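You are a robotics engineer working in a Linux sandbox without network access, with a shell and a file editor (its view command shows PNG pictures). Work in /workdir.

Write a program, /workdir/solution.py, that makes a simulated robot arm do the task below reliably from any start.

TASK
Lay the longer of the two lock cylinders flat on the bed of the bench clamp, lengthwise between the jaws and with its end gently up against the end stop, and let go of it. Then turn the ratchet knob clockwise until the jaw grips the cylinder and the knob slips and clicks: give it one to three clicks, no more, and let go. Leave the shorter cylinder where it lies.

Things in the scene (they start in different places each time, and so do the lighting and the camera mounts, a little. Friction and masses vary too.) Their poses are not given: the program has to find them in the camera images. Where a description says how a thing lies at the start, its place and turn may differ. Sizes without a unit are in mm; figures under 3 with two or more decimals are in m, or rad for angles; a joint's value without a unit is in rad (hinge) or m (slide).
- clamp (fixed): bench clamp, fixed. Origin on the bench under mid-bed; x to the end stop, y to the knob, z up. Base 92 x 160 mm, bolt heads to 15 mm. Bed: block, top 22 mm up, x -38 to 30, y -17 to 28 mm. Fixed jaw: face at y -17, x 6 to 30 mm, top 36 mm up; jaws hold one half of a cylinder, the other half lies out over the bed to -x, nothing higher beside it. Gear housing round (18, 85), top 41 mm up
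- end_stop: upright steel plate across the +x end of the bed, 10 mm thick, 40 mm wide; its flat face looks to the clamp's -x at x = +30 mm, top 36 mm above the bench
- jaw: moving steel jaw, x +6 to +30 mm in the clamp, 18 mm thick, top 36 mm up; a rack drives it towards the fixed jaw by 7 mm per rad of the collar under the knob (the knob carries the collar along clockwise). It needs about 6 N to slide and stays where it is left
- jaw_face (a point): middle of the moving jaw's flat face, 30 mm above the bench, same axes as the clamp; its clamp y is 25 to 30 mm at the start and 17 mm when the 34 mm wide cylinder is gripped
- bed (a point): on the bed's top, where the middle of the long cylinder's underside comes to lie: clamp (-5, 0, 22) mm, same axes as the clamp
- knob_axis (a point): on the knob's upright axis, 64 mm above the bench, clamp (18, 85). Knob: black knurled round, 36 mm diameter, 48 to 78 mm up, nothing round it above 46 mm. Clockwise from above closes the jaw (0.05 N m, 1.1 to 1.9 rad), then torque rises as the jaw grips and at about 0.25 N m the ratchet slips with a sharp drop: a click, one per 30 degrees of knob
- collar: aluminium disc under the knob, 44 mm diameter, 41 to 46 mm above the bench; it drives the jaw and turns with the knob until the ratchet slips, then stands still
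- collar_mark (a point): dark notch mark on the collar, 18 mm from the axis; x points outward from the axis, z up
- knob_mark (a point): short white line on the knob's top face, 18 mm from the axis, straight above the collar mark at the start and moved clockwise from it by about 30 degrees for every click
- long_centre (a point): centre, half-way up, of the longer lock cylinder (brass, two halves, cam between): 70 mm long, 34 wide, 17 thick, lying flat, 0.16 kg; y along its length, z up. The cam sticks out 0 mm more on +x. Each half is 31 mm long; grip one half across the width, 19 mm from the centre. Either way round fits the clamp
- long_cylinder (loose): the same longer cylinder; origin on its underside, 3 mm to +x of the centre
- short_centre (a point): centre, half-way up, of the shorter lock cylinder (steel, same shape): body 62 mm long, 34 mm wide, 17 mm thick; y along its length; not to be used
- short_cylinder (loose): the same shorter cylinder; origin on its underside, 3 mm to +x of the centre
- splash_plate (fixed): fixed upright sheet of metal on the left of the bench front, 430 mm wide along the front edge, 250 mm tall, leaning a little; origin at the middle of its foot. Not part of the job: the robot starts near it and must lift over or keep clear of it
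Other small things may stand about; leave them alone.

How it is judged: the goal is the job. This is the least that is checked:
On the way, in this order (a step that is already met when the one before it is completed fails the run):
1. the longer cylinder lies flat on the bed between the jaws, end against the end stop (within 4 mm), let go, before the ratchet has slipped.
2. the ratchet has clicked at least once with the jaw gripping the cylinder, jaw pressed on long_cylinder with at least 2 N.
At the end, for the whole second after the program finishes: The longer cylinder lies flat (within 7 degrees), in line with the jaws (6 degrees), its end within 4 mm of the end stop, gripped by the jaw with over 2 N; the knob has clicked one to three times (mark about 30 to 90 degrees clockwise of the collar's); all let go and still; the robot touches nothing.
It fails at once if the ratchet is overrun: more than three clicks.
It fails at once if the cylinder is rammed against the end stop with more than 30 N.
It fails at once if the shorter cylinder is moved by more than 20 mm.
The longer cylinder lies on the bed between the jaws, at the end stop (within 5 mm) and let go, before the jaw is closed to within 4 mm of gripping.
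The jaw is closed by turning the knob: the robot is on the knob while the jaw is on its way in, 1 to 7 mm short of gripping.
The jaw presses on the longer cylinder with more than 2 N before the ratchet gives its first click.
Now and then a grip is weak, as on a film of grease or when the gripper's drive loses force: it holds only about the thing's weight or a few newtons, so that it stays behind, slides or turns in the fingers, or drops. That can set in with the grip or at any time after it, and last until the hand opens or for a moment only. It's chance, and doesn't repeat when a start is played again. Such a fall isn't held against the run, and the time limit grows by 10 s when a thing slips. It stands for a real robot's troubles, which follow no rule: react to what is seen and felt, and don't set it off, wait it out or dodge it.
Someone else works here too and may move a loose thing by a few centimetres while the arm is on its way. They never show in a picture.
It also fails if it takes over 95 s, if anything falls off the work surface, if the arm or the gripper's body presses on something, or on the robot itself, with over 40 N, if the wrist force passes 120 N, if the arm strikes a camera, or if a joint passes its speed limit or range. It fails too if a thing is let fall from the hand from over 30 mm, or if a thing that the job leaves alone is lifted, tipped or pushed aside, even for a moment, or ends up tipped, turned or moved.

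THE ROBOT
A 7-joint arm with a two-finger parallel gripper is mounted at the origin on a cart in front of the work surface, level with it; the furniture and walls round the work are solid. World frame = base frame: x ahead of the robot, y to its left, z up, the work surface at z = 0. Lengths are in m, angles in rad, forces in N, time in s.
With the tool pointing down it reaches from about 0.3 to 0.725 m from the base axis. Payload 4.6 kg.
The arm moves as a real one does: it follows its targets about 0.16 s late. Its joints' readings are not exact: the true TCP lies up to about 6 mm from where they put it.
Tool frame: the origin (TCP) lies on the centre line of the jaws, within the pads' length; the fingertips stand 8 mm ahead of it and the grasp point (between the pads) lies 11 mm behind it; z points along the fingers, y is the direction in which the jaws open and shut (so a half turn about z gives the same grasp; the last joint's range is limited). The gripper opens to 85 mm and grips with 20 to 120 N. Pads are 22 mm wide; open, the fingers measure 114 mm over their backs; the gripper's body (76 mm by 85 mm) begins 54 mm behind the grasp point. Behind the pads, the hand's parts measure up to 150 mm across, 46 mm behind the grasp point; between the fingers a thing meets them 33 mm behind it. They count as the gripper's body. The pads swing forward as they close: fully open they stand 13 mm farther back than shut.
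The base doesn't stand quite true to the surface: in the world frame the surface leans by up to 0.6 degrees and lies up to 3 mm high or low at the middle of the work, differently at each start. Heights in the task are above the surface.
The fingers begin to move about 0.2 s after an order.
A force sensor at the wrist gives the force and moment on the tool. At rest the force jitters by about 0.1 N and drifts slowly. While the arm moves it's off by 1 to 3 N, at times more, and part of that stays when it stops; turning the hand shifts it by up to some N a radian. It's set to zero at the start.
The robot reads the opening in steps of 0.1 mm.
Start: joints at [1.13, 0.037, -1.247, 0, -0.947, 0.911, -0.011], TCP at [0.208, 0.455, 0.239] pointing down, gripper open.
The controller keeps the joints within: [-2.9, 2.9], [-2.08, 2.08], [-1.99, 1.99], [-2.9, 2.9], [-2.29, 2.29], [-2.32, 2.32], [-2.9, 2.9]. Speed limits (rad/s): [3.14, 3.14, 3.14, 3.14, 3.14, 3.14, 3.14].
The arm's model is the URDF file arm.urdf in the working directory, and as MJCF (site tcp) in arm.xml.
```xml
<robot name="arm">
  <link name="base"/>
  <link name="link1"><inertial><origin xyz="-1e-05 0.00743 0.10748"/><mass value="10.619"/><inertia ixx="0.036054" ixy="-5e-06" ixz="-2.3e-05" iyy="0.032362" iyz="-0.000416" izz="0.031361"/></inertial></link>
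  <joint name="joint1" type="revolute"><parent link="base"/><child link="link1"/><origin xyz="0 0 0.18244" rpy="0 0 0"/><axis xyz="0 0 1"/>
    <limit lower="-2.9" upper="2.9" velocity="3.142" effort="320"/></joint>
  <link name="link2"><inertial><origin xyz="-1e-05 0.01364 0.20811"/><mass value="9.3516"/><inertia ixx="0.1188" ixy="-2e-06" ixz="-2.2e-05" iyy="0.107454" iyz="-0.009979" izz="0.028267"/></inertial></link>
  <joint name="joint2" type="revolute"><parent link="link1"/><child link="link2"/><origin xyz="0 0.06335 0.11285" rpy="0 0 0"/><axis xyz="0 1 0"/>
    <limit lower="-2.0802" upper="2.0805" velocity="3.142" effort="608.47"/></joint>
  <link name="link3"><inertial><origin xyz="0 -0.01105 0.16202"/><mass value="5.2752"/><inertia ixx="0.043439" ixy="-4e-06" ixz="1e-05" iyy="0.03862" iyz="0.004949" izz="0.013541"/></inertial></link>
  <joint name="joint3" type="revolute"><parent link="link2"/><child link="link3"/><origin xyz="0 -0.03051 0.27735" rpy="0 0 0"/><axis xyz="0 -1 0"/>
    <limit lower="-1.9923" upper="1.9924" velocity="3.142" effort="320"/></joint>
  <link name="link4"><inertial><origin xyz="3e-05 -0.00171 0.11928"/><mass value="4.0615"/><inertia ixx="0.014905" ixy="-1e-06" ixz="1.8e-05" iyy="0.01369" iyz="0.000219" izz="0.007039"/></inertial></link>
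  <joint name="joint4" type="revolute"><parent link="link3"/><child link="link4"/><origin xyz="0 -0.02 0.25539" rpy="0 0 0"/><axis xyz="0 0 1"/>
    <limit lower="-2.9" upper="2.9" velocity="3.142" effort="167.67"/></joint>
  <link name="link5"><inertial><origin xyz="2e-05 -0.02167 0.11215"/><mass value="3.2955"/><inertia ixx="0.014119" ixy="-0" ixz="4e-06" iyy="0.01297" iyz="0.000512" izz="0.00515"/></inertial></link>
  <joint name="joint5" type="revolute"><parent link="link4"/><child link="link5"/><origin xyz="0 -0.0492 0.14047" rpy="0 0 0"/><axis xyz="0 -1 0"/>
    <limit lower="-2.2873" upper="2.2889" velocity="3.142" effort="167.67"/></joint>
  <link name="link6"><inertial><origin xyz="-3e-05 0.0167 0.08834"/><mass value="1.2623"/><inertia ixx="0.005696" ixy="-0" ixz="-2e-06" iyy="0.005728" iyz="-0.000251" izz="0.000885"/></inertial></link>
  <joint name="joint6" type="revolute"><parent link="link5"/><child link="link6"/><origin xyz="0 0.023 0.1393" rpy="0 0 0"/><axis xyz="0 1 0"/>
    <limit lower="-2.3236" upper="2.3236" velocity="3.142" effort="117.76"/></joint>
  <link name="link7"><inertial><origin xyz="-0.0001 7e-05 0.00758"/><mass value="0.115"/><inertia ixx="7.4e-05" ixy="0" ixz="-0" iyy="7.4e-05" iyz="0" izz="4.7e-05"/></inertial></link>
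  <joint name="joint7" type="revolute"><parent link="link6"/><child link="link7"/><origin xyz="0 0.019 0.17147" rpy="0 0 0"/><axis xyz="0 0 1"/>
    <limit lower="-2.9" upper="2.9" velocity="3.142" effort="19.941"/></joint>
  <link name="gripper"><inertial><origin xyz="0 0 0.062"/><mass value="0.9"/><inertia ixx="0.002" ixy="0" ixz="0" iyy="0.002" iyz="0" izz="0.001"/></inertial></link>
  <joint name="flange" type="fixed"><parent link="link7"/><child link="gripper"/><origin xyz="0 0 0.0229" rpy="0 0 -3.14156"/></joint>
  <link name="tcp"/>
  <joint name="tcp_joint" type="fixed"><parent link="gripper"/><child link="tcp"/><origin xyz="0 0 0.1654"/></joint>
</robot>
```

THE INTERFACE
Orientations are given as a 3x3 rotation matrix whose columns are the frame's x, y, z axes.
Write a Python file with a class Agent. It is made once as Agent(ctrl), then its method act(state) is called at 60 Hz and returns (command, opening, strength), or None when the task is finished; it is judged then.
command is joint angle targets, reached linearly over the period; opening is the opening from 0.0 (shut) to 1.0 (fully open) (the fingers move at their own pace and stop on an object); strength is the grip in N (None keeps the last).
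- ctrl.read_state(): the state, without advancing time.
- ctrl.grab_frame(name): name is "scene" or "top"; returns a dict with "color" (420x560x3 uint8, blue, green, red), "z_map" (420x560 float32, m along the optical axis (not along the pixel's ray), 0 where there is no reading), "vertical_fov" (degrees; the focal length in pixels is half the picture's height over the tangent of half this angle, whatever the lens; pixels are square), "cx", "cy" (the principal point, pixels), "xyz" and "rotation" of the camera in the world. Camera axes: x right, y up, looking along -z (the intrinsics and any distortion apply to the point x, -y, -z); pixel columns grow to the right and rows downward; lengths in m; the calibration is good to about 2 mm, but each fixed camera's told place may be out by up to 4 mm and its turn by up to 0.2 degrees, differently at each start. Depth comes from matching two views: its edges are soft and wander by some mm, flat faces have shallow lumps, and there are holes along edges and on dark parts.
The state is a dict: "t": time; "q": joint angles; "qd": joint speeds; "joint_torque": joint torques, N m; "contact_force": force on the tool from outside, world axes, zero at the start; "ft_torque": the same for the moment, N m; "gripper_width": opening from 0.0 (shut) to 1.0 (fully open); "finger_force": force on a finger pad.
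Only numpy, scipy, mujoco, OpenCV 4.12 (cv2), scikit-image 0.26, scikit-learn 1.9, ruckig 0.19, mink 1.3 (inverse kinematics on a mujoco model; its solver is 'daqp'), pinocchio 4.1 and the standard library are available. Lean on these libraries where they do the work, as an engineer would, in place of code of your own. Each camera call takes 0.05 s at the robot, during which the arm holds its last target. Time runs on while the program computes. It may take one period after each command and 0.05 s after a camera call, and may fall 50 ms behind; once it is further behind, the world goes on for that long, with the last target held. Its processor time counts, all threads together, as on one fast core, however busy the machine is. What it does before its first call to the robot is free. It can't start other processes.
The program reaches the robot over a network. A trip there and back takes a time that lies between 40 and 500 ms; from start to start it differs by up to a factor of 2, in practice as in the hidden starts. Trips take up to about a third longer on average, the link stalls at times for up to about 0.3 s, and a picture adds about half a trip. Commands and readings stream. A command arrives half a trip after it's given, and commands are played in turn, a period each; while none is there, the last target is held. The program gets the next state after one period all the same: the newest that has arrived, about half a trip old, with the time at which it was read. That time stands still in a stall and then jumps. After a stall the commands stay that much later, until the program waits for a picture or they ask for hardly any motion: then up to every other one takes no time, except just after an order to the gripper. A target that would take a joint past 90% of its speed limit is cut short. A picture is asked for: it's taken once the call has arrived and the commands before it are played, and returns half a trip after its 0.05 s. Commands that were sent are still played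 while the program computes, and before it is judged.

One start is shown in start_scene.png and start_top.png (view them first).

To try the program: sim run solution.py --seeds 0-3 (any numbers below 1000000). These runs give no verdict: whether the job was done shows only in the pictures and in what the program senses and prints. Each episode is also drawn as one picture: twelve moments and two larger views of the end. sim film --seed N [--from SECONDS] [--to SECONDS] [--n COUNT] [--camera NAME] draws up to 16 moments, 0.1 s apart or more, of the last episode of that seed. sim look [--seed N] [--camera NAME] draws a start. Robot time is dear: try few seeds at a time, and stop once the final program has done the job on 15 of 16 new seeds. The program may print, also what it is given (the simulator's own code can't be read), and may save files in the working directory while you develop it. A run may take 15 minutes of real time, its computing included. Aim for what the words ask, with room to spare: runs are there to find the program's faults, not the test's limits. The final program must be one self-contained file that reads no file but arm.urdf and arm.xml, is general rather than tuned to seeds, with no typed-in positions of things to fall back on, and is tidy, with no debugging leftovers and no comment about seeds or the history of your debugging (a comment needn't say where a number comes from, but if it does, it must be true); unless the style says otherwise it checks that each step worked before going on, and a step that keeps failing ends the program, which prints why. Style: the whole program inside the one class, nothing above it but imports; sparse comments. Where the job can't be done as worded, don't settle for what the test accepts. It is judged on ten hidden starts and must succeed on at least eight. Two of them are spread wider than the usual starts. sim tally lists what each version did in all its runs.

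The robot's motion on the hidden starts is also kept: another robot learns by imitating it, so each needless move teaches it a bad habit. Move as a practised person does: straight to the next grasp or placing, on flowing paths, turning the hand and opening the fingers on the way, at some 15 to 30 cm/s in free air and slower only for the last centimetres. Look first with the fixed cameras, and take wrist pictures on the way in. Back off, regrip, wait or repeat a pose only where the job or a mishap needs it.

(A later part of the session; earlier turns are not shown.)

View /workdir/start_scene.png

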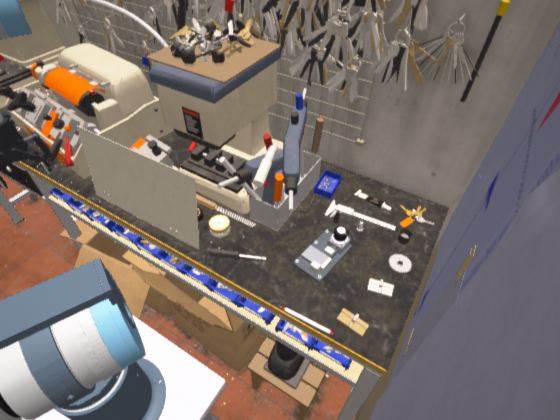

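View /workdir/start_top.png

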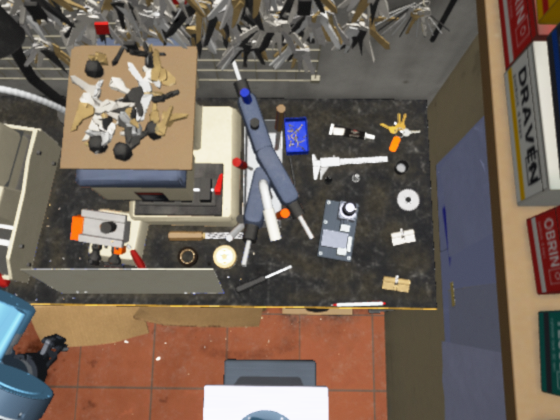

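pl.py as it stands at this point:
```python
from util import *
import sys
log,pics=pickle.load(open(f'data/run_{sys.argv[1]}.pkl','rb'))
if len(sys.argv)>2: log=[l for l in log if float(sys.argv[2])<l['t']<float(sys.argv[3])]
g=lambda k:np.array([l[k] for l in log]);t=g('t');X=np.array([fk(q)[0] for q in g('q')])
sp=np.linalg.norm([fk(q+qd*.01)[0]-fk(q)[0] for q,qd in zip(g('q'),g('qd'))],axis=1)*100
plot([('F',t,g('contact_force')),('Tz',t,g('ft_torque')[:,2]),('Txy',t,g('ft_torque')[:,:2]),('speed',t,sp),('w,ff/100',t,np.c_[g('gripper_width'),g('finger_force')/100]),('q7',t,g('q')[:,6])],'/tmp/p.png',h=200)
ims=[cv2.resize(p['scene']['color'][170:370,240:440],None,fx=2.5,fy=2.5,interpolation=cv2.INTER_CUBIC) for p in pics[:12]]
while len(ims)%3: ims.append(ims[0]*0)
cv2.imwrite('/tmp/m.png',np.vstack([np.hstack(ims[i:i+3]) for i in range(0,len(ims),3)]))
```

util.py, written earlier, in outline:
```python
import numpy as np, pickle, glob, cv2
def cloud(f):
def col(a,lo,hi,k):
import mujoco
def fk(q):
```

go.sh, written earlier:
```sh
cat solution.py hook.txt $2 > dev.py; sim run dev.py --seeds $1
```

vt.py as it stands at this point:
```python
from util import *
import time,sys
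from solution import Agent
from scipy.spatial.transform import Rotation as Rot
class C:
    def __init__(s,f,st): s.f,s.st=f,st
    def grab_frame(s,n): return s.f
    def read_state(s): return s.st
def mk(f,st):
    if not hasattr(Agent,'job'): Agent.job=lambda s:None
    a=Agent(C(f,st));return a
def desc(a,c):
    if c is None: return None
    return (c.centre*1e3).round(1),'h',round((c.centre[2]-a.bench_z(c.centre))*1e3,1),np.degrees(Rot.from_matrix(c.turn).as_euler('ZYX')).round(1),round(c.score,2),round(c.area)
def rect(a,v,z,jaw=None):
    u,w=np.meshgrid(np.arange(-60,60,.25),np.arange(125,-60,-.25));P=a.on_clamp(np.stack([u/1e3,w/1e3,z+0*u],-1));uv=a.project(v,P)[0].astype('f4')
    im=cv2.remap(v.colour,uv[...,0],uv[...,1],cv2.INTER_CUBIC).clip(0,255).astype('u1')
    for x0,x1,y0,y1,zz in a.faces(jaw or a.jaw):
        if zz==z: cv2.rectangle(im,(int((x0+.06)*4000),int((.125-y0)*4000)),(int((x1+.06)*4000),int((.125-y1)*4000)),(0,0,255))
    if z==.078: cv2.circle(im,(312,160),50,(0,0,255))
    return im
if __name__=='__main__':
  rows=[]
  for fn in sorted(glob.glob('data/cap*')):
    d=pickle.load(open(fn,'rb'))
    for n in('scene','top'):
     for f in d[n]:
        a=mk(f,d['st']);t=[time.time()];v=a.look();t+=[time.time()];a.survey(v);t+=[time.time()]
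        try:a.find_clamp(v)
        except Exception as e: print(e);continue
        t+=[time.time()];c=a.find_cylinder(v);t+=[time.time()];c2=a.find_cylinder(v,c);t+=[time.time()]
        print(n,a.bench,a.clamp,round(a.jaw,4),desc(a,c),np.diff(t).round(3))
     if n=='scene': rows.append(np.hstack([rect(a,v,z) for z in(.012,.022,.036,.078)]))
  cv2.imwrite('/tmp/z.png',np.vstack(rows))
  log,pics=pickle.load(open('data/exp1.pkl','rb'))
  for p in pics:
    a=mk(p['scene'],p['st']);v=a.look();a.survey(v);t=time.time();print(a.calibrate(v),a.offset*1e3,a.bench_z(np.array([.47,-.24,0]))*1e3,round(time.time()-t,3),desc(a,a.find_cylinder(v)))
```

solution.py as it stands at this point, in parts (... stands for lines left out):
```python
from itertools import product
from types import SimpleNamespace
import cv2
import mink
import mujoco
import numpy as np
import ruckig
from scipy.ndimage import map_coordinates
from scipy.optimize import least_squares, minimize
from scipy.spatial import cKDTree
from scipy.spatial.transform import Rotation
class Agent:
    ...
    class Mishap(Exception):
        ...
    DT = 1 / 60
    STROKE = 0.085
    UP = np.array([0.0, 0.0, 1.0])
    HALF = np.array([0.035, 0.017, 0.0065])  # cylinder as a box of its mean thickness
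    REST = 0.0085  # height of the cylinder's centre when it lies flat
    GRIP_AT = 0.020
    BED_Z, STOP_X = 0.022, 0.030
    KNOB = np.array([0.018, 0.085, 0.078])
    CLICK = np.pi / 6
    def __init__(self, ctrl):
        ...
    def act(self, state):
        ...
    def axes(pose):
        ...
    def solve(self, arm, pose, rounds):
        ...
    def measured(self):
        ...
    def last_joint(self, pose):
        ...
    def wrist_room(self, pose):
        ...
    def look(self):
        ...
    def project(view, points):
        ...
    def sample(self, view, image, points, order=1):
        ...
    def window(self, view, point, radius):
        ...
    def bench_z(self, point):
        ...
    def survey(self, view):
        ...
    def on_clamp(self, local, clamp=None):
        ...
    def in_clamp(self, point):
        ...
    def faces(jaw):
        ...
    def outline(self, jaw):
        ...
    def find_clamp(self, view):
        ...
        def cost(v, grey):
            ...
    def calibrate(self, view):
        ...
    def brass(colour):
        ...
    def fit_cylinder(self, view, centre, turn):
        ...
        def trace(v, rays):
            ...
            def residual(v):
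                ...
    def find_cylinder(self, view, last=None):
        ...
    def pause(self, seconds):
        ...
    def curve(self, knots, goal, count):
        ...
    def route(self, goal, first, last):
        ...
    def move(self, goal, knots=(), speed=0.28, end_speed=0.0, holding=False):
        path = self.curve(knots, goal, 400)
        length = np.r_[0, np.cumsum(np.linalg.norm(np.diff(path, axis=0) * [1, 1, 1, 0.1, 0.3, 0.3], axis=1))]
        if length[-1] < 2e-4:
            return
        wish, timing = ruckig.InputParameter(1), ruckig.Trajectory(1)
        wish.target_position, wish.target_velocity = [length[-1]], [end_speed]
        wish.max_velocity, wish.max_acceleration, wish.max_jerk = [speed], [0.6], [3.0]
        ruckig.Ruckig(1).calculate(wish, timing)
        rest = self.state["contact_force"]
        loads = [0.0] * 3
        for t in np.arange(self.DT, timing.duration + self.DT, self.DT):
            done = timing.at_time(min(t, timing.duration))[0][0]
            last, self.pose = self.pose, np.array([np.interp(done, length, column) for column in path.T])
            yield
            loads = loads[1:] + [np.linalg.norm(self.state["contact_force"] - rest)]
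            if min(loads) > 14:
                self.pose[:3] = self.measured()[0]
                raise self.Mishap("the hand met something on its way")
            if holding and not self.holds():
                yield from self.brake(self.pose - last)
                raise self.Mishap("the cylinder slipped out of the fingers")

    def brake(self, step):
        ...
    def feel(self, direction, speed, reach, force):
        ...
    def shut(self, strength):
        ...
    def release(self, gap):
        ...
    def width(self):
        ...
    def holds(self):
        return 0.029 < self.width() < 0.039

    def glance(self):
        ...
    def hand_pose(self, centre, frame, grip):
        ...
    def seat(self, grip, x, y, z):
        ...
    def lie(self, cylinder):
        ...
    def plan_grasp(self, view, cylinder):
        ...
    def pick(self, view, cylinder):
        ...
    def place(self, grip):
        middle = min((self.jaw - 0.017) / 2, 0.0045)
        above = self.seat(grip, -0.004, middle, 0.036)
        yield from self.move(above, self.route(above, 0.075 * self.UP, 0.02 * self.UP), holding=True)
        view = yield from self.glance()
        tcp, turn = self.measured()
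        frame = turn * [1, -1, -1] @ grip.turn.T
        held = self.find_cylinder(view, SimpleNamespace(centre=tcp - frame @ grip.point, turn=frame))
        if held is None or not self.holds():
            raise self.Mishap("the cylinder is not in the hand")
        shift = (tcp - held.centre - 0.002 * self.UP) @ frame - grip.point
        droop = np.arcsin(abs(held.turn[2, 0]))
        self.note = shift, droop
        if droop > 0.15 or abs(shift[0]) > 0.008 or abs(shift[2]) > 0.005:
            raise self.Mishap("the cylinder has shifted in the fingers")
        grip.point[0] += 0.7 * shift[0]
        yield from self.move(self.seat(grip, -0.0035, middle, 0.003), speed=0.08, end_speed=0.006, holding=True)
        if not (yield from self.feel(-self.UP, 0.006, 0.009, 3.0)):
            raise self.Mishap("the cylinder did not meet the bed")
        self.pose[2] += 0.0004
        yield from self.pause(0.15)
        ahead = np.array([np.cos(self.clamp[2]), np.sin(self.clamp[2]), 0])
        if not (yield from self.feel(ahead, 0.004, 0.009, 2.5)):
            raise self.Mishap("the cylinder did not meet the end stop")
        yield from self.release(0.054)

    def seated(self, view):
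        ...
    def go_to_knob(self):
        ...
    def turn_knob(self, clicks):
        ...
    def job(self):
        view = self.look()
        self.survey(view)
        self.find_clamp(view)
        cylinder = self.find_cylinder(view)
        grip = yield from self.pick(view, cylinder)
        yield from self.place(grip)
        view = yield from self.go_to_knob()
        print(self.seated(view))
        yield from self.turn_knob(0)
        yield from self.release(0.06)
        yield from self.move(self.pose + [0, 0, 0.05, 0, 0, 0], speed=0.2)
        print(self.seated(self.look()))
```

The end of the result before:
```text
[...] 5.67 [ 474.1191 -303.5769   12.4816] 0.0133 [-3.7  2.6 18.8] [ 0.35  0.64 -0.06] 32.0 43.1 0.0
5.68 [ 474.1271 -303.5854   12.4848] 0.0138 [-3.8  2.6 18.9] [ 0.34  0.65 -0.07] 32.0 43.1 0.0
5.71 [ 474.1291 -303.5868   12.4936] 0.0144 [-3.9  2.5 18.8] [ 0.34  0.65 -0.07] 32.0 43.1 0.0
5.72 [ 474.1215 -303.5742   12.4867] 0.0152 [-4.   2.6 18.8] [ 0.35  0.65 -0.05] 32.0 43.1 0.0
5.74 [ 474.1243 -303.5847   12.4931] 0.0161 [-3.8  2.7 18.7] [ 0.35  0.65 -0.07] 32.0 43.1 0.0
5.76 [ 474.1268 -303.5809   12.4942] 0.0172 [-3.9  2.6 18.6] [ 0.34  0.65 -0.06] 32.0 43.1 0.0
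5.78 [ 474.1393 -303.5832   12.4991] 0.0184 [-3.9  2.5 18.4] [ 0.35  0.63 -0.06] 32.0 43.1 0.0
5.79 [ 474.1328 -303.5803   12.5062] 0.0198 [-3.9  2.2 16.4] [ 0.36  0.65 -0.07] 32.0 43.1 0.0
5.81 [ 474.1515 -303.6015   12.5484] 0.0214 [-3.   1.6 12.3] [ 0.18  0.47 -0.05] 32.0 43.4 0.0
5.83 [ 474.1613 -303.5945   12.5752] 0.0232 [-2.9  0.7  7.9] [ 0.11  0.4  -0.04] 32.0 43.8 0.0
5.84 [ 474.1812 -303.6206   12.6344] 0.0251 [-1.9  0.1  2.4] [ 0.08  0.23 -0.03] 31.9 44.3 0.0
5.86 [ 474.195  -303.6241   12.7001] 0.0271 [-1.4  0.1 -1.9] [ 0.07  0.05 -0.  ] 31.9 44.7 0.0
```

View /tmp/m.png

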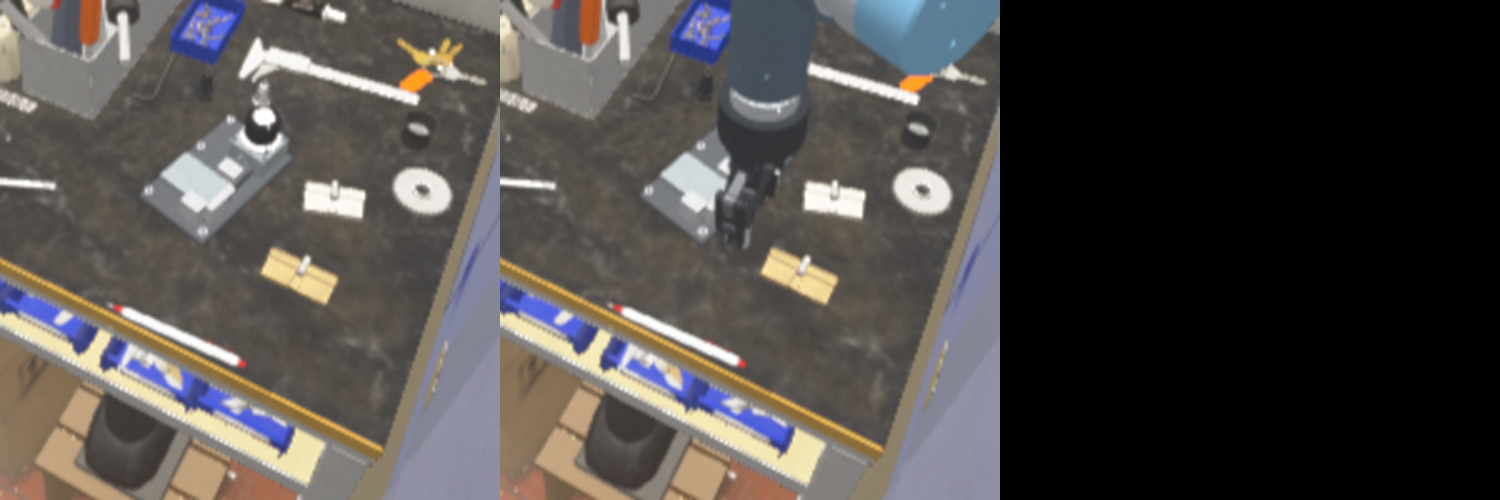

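```bash
cd /workdir; python - <<'E'
s=open('solution.py').read()
s=s.replace('''        rest = self.state["contact_force"]
        loads = [0.0] * 3
''','''        loads = [np.linalg.norm(self.state["contact_force"])]
''').replace('''            loads = loads[1:] + [np.linalg.norm(self.state["contact_force"] - rest)]
            if min(loads) > 14:''','''            loads.append(np.linalg.norm(self.state["contact_force"]))
            if min(loads[-3:]) > min(loads) + 14:''').replace("0.029 < self.width() < 0.039","0.028 < self.width() < 0.039")
s=s.replace('''        if droop > 0.15''','''        print(shift*1e3,droop)
        if droop > 0.15''').replace("print(self.seated(view))","print(self.seated(view),np.array(self.note)*1e3)").replace("print(self.seated(self.look()))","print(self.seated(self.look()),np.array(self.note)*1e3)")
open('solution.py','w').write(s)
E
bash go.sh 0;  python pl.py -240_3833
```

View /tmp/p.png

View /tmp/m.png

```text
seed 0: ran (18.56 s, 0.28 s of it while the program computed)
  peaks (forces smoothed over 0.04 s; joint_speed as a share of its limit): {'wrist_N': 22.87, 'joint_speed': 0.38}
  printed:
    0.10 clamp [ 520.2 -188.7  254.4] jaw 25.6
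    0.10 cyl [ 473.8 -323.7    8.2] [-90.9   0.6  19.3] 0.77 clampframe [142.4  -8.5   6.2]
    0.10 grasp [ 474.1 -303.7   12.1   89.1    3.     0. ] 0.06 q7 -2.12 room 0.022
    3.96 cal True [-5.7 -3.1  3.1]
    3.96 cyl [ 473.3 -323.6    8.2] [-90.7   1.1  17.1] 0.77 clampframe [142.5  -8.9   6.2]
    3.96 grasp [ 473.5 -303.6   12.1   89.3    3.     0. ] 0.06 q7 -2.13 room 0.022
    5.56 shut 32.0 43.2 [-3.8  2.7 18.7]
    7.24 cal True [-4.5 -4.5  3.2]
    7.24 cyl [ 528.3 -179.3   69.7] [-104.6    1.8   13.6] 0.65 clampframe [-11.2   5.3  66.5]
    [-3.7 -0.5 -1.1] 0.032060517517549444
    8.72 feel True 8.2 [-25.9   4.4  32.1]
    9.28 feel True 0.6 [-25.3   4.8  32.1]
    11.10 cal True [-5.3 -5.3  3.5]
    11.10 cyl [ 525.2 -183.7   30.6] [-108.8   -1.9   20.8] 0.72 clampframe [-6.2  3.5 27.4]
    True [[ -1.2   1.5  -1.1]
     [997.9 -55.8  33.6]]
    12.35 shut 34.2 61.3 [-9.1  2.3 20.9]
    15.82 knob 2 [17.4 84.6 61.6]
    17.16 cyl [ 521.1 -182.5   30.9] [-109.1    2.8   25.6] 0.7 clampframe [-6.3 -0.8 27.7]
    True [[ -1.3  -2.8  -0.8]
     [996.9 -62.4 -48.1]]
    log -240_3833
seed 0 drawn, picture: /workdir/pics/film_5_0.png
1 run
```

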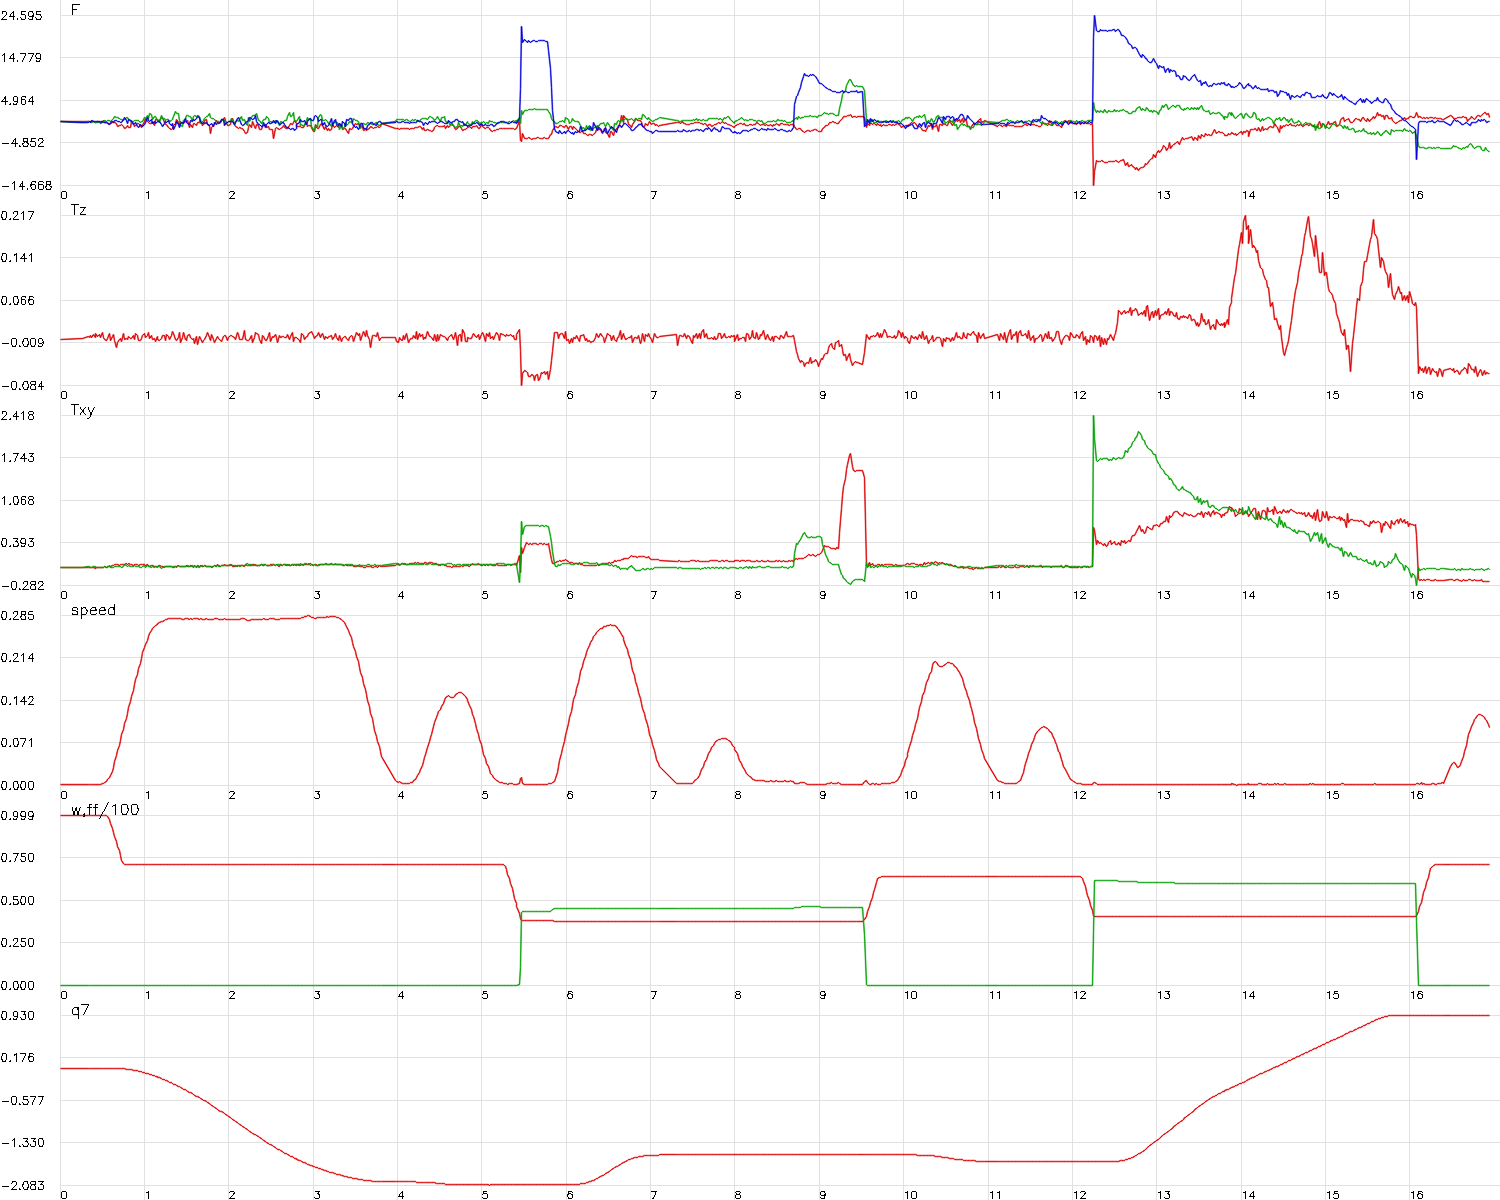

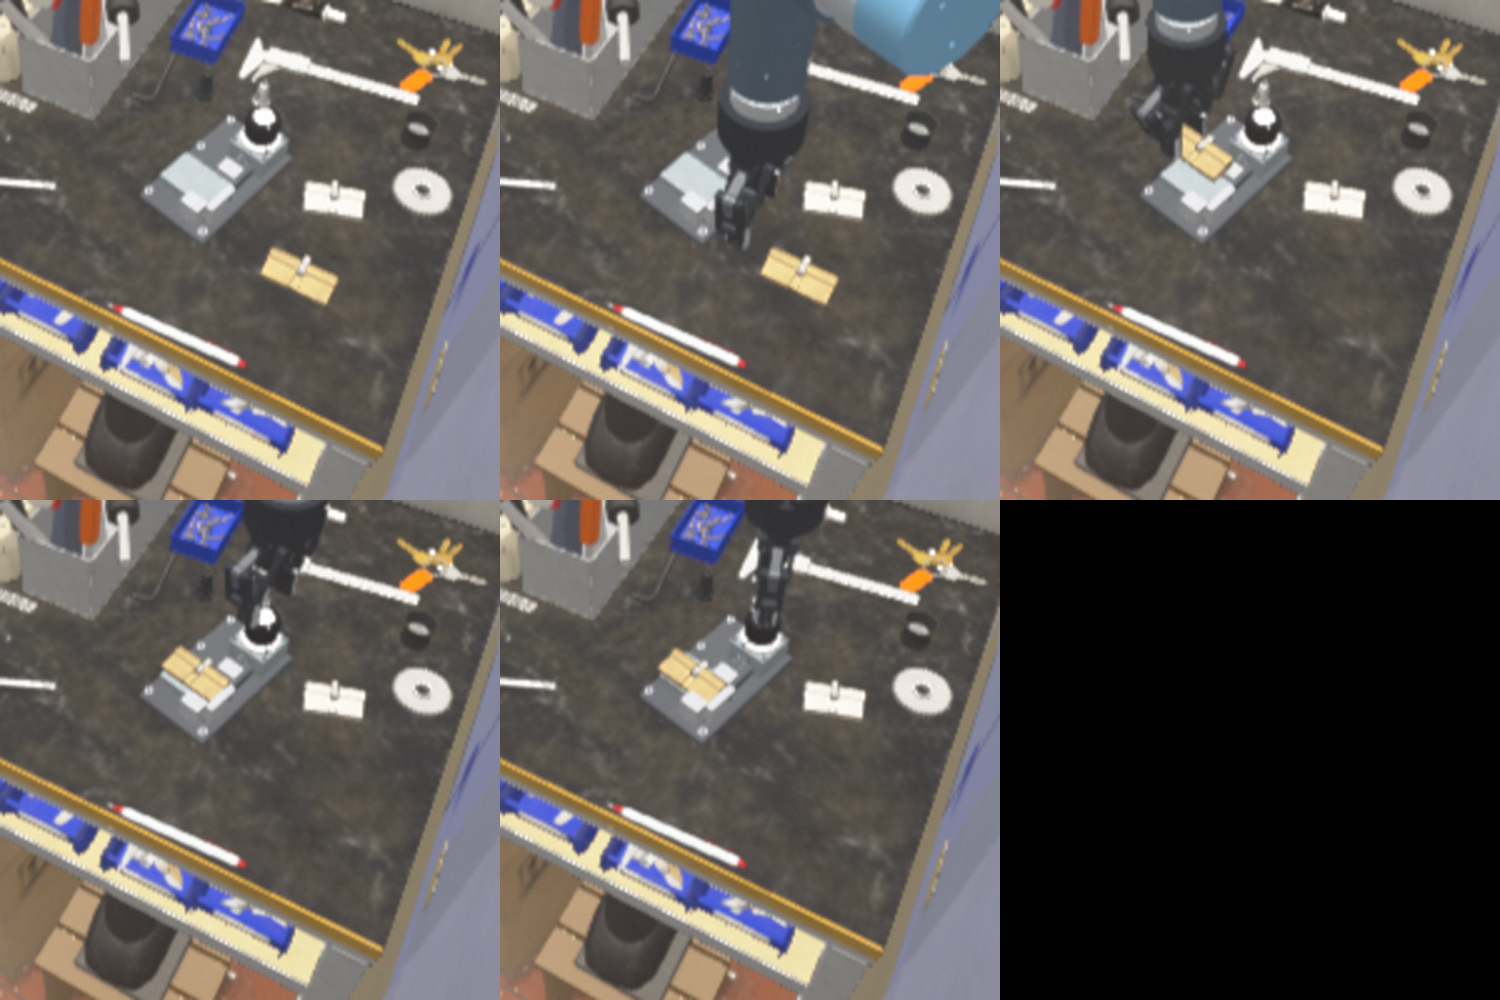

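```bash
cd /workdir; python - <<'E'
from util import *
from solution import Agent
log,pics=pickle.load(open(f'data/run_-240_3833.pkl','rb'))
L=[l for l in log if l['tag']=='knob'];q0=L[60]['q'][6]
for l in L[130:]: print(f"{l['q'][6]-q0:.3f}:{l['ft_torque'][2]:.3f}",end=' ')
ims=[]
for p in pics:
    c=p['scene']['color'][210:300,290:380];b=Agent.brass(c.astype('f4'))
    ims.append(np.vstack([cv2.resize(x,None,fx=4,fy=4,interpolation=cv2.INTER_NEAREST) for x in (c,np.dstack([b*255]*3).astype('u1'))]))
cv2.imwrite('/tmp/z.png',np.hstack(ims))
c=pics[0]['scene']['color'];print(c[279,340:380])
E
for s in 2 3 4 5 6 7 8 9 10 11 12 13; do sim look --seed $s --camera scene; done | awk '{print $2}' > /tmp/l.txt
python - <<'E'
from util import *
from solution import Agent
ims=[]
for fn in open('/tmp/l.txt').read().split():
    c=cv2.imread(fn)[200:360,270:430];b=Agent.brass(c.astype('f4'))
    ims.append(np.vstack([cv2.resize(x,None,fx=2,fy=2,interpolation=cv2.INTER_NEAREST) for x in (c,np.dstack([b*255]*3).astype('u1'))]))
cv2.imwrite('/tmp/m.png',np.vstack([np.hstack(ims[:6]),np.hstack(ims[6:])]))
E
```

View /tmp/z.png

View /tmp/m.png

```text
0.689:0.032 0.709:0.037 0.729:0.034 0.749:0.038 0.769:0.036 0.779:0.037 0.809:0.034 0.829:0.041 0.849:0.039 0.869:0.029 0.889:0.031 0.909:0.032 0.929:0.021 0.949:0.026 0.969:0.020 0.988:0.027 1.008:0.041 1.026:0.029 1.044:0.031 1.062:0.022 1.079:0.025 1.095:0.031 1.110:0.014 1.125:0.019 1.140:0.023 1.154:0.016 1.167:0.013 1.174:0.032 1.193:0.024 1.206:0.021 1.219:0.025 1.231:0.020 1.243:0.026 1.249:0.018 1.267:0.031 1.279:0.023 1.291:0.053 1.303:0.063 1.309:0.068 1.327:0.106 1.338:0.114 1.350:0.128 1.362:0.156 1.373:0.165 1.385:0.186 1.397:0.167 1.403:0.205 1.420:0.217 1.432:0.191 1.443:0.198 1.449:0.167 1.467:0.191 1.479:0.159 1.490:0.162 1.502:0.157 1.514:0.151 1.525:0.154 1.531:0.136 1.549:0.124 1.560:0.120 1.572:0.111 1.584:0.103 1.595:0.101 1.607:0.088 1.613:0.088 1.630:0.055 1.642:0.063 1.654:0.049 1.666:0.032 1.677:0.034 1.689:0.025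 1.701:0.013 1.712:0.022 1.724:-0.001 1.736:-0.028 1.747:-0.032 1.759:-0.019 1.771:-0.012 1.782:-0.006 1.794:0.020 1.806:0.030 1.817:0.060 1.829:0.071 1.840:0.082 1.852:0.097 1.864:0.113 1.875:0.130 1.887:0.143 1.893:0.149 1.910:0.178 1.922:0.186 1.933:0.208 1.945:0.214 1.957:0.179 1.968:0.175 1.980:0.166 1.992:0.143 2.004:0.180 2.015:0.149 2.027:0.132 2.039:0.115 2.050:0.114 2.062:0.150 2.074:0.109 2.085:0.115 2.097:0.115 2.109:0.086 2.120:0.081 2.132:0.078 2.144:0.075 2.155:0.067 2.167:0.060 2.179:0.043 2.191:0.032 2.202:0.027 2.214:0.016 2.220:0.009 2.237:0.004 2.243:0.014 2.261:-0.022 2.272:-0.014 2.278:-0.014 2.296:-0.060 2.307:-0.011 2.319:0.003 2.331:0.036 2.342:0.055 2.354:0.070 2.365:0.065 2.377:0.090 2.389:0.099 2.400:0.121 2.412:0.134 2.424:0.135 2.435:0.145 2.447:0.165 2.458:0.174 2.470:0.179 2.482:0.209 2.493:0.184 2.505:0.178 2.517:0.173 2.528:0.156 2.539:0.124 2.548:0.141 2.556:0.133 2.562:0.124 2.567:0.116 2.572:0.110 2.575:0.088 2.579:0.113 2.581:0.091 2.583:0.076 [[ 81  84  87]
 [ 82  86  89]
 [ 89  93  97]
 [ 93 102 109]
 [108 144 165]
 [139 196 224]
 [148 211 235]
 [161 224 244]
 [159 222 243]
 [159 222 243]
 [158 222 242]
 [157 221 242]
 [156 220 242]
 [157 218 240]
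 [155 218 240]
 [157 220 241]
 [155 220 241]
 [147 206 231]
 [131 166 187]
 [135 148 157]
 [151 161 168]
 [154 175 188]
 [134 182 210]
 [134 189 220]
 [143 203 230]
 [151 216 238]
 [155 219 240]
 [156 219 240]
 [150 213 236]
 [142 202 229]
 [137 193 223]
 [119 164 190]
 [107 145 166]
 [ 92 118 134]
 [ 77  90  99]
 [ 76  82  88]
 [ 76  82  89]
 [ 75  81  86]
 [ 74  80  84]
 [ 75  81  86]]
```

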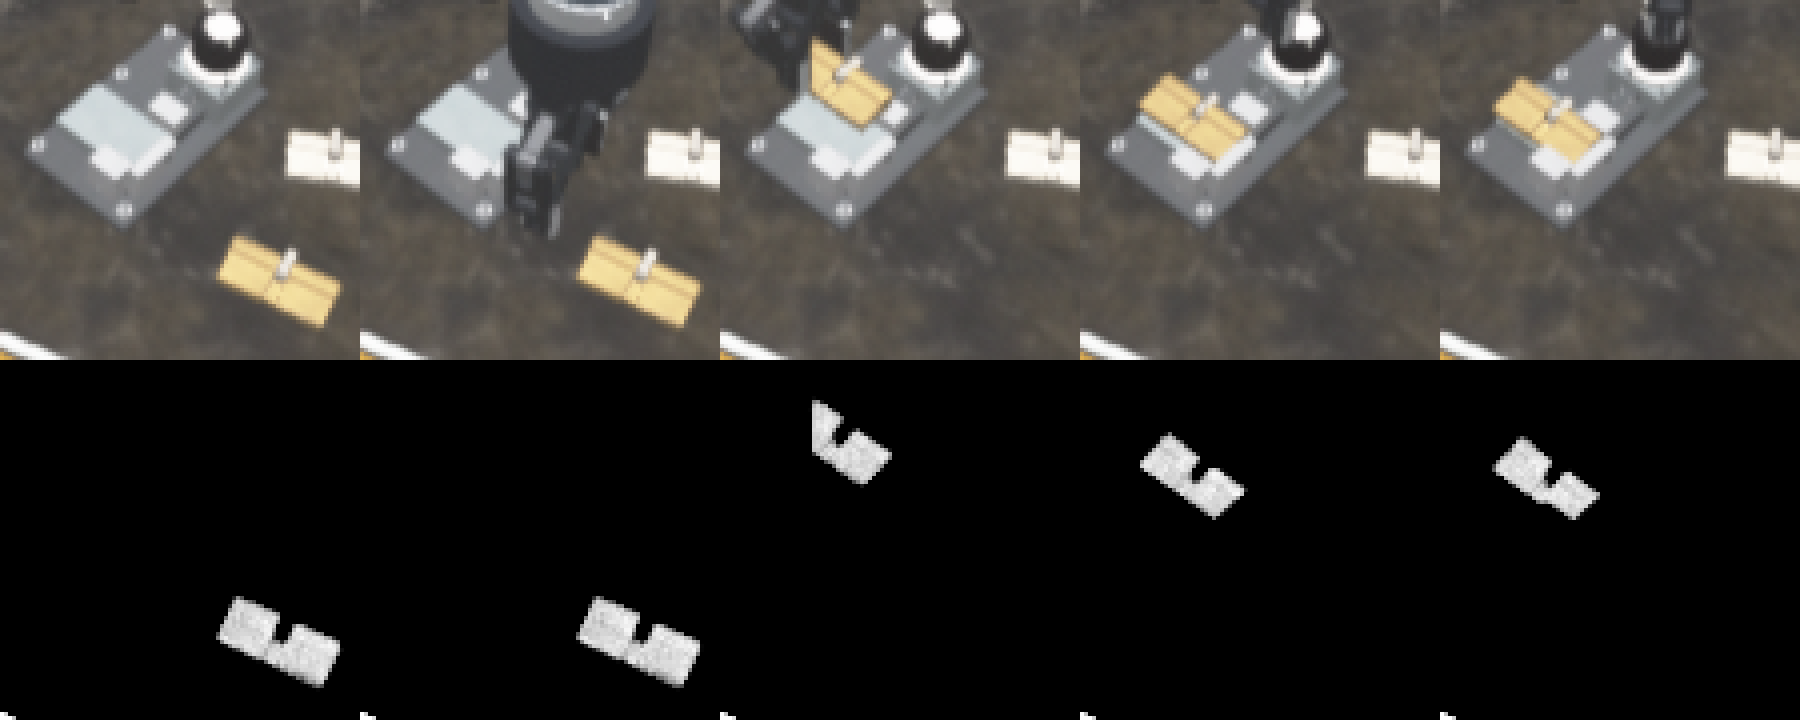

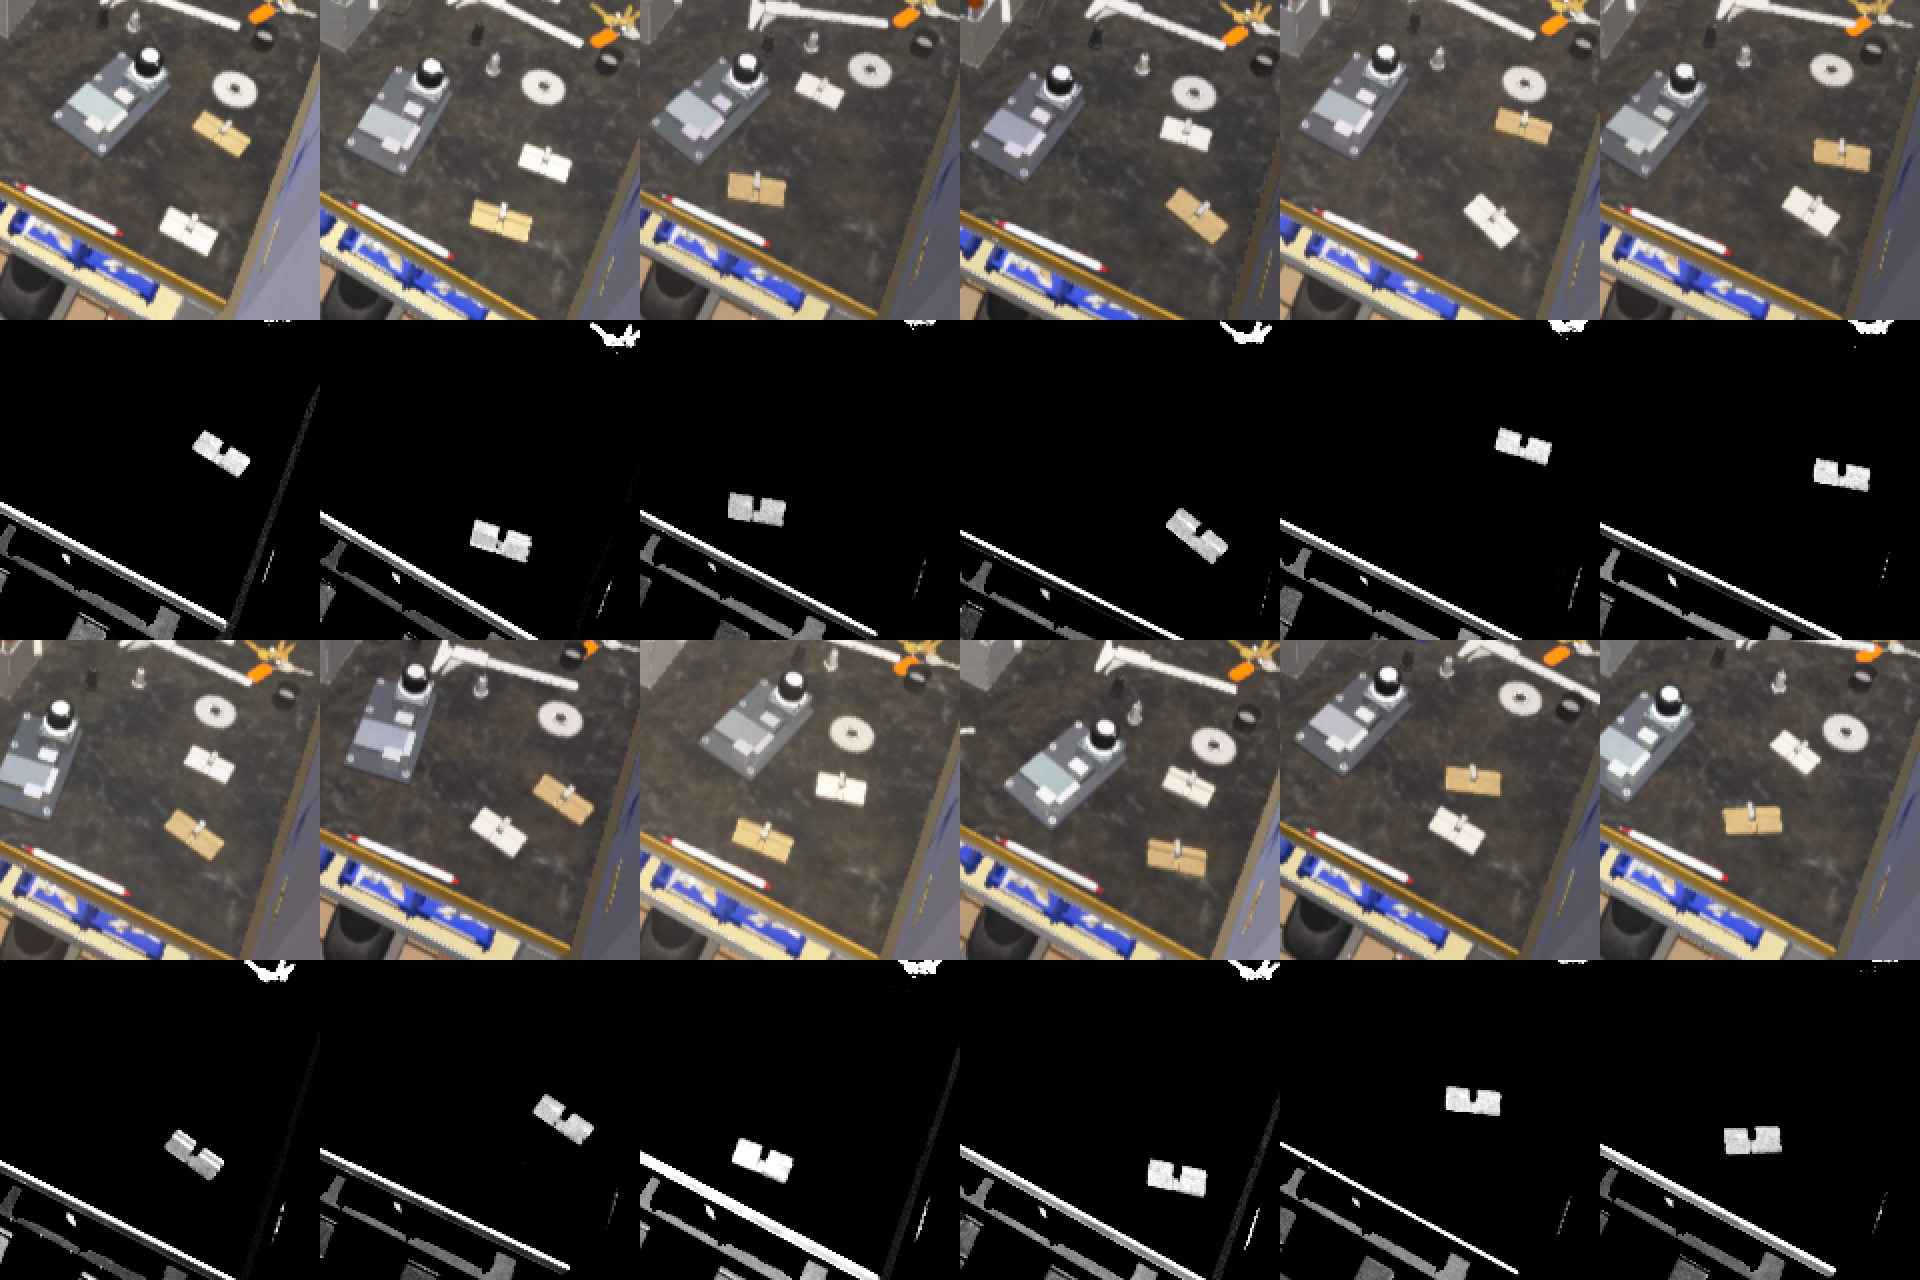

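```bash
cd /workdir; python - <<'E'
from vt import *
ims=[]
for fn in sorted(glob.glob('data/cap*')):
  d=pickle.load(open(fn,'rb'));row=[]
  a=mk(d['scene'][0],d['st']);a.survey(a.look())
  for P in (a.obstacles.data,cloud(d['scene'][0]).reshape(-1,3),cloud(d['top'][0]).reshape(-1,3)):
    P=P[(P[:,1]<-.4)&(P[:,0]>.1)&(P[:,0]<.75)&(P[:,2]>0)&(P[:,2]<.6)]
    H=np.full((300,325),np.nan);H[((.6-P[:,2])*499).astype(int),((P[:,0]-.1)*499).astype(int)]=P[:,1];row.append(col(H,-.475,-.435,2))
  ims.append(np.hstack(row))
cv2.imwrite('/tmp/z.png',np.vstack(ims))
E
```

View /tmp/z.png

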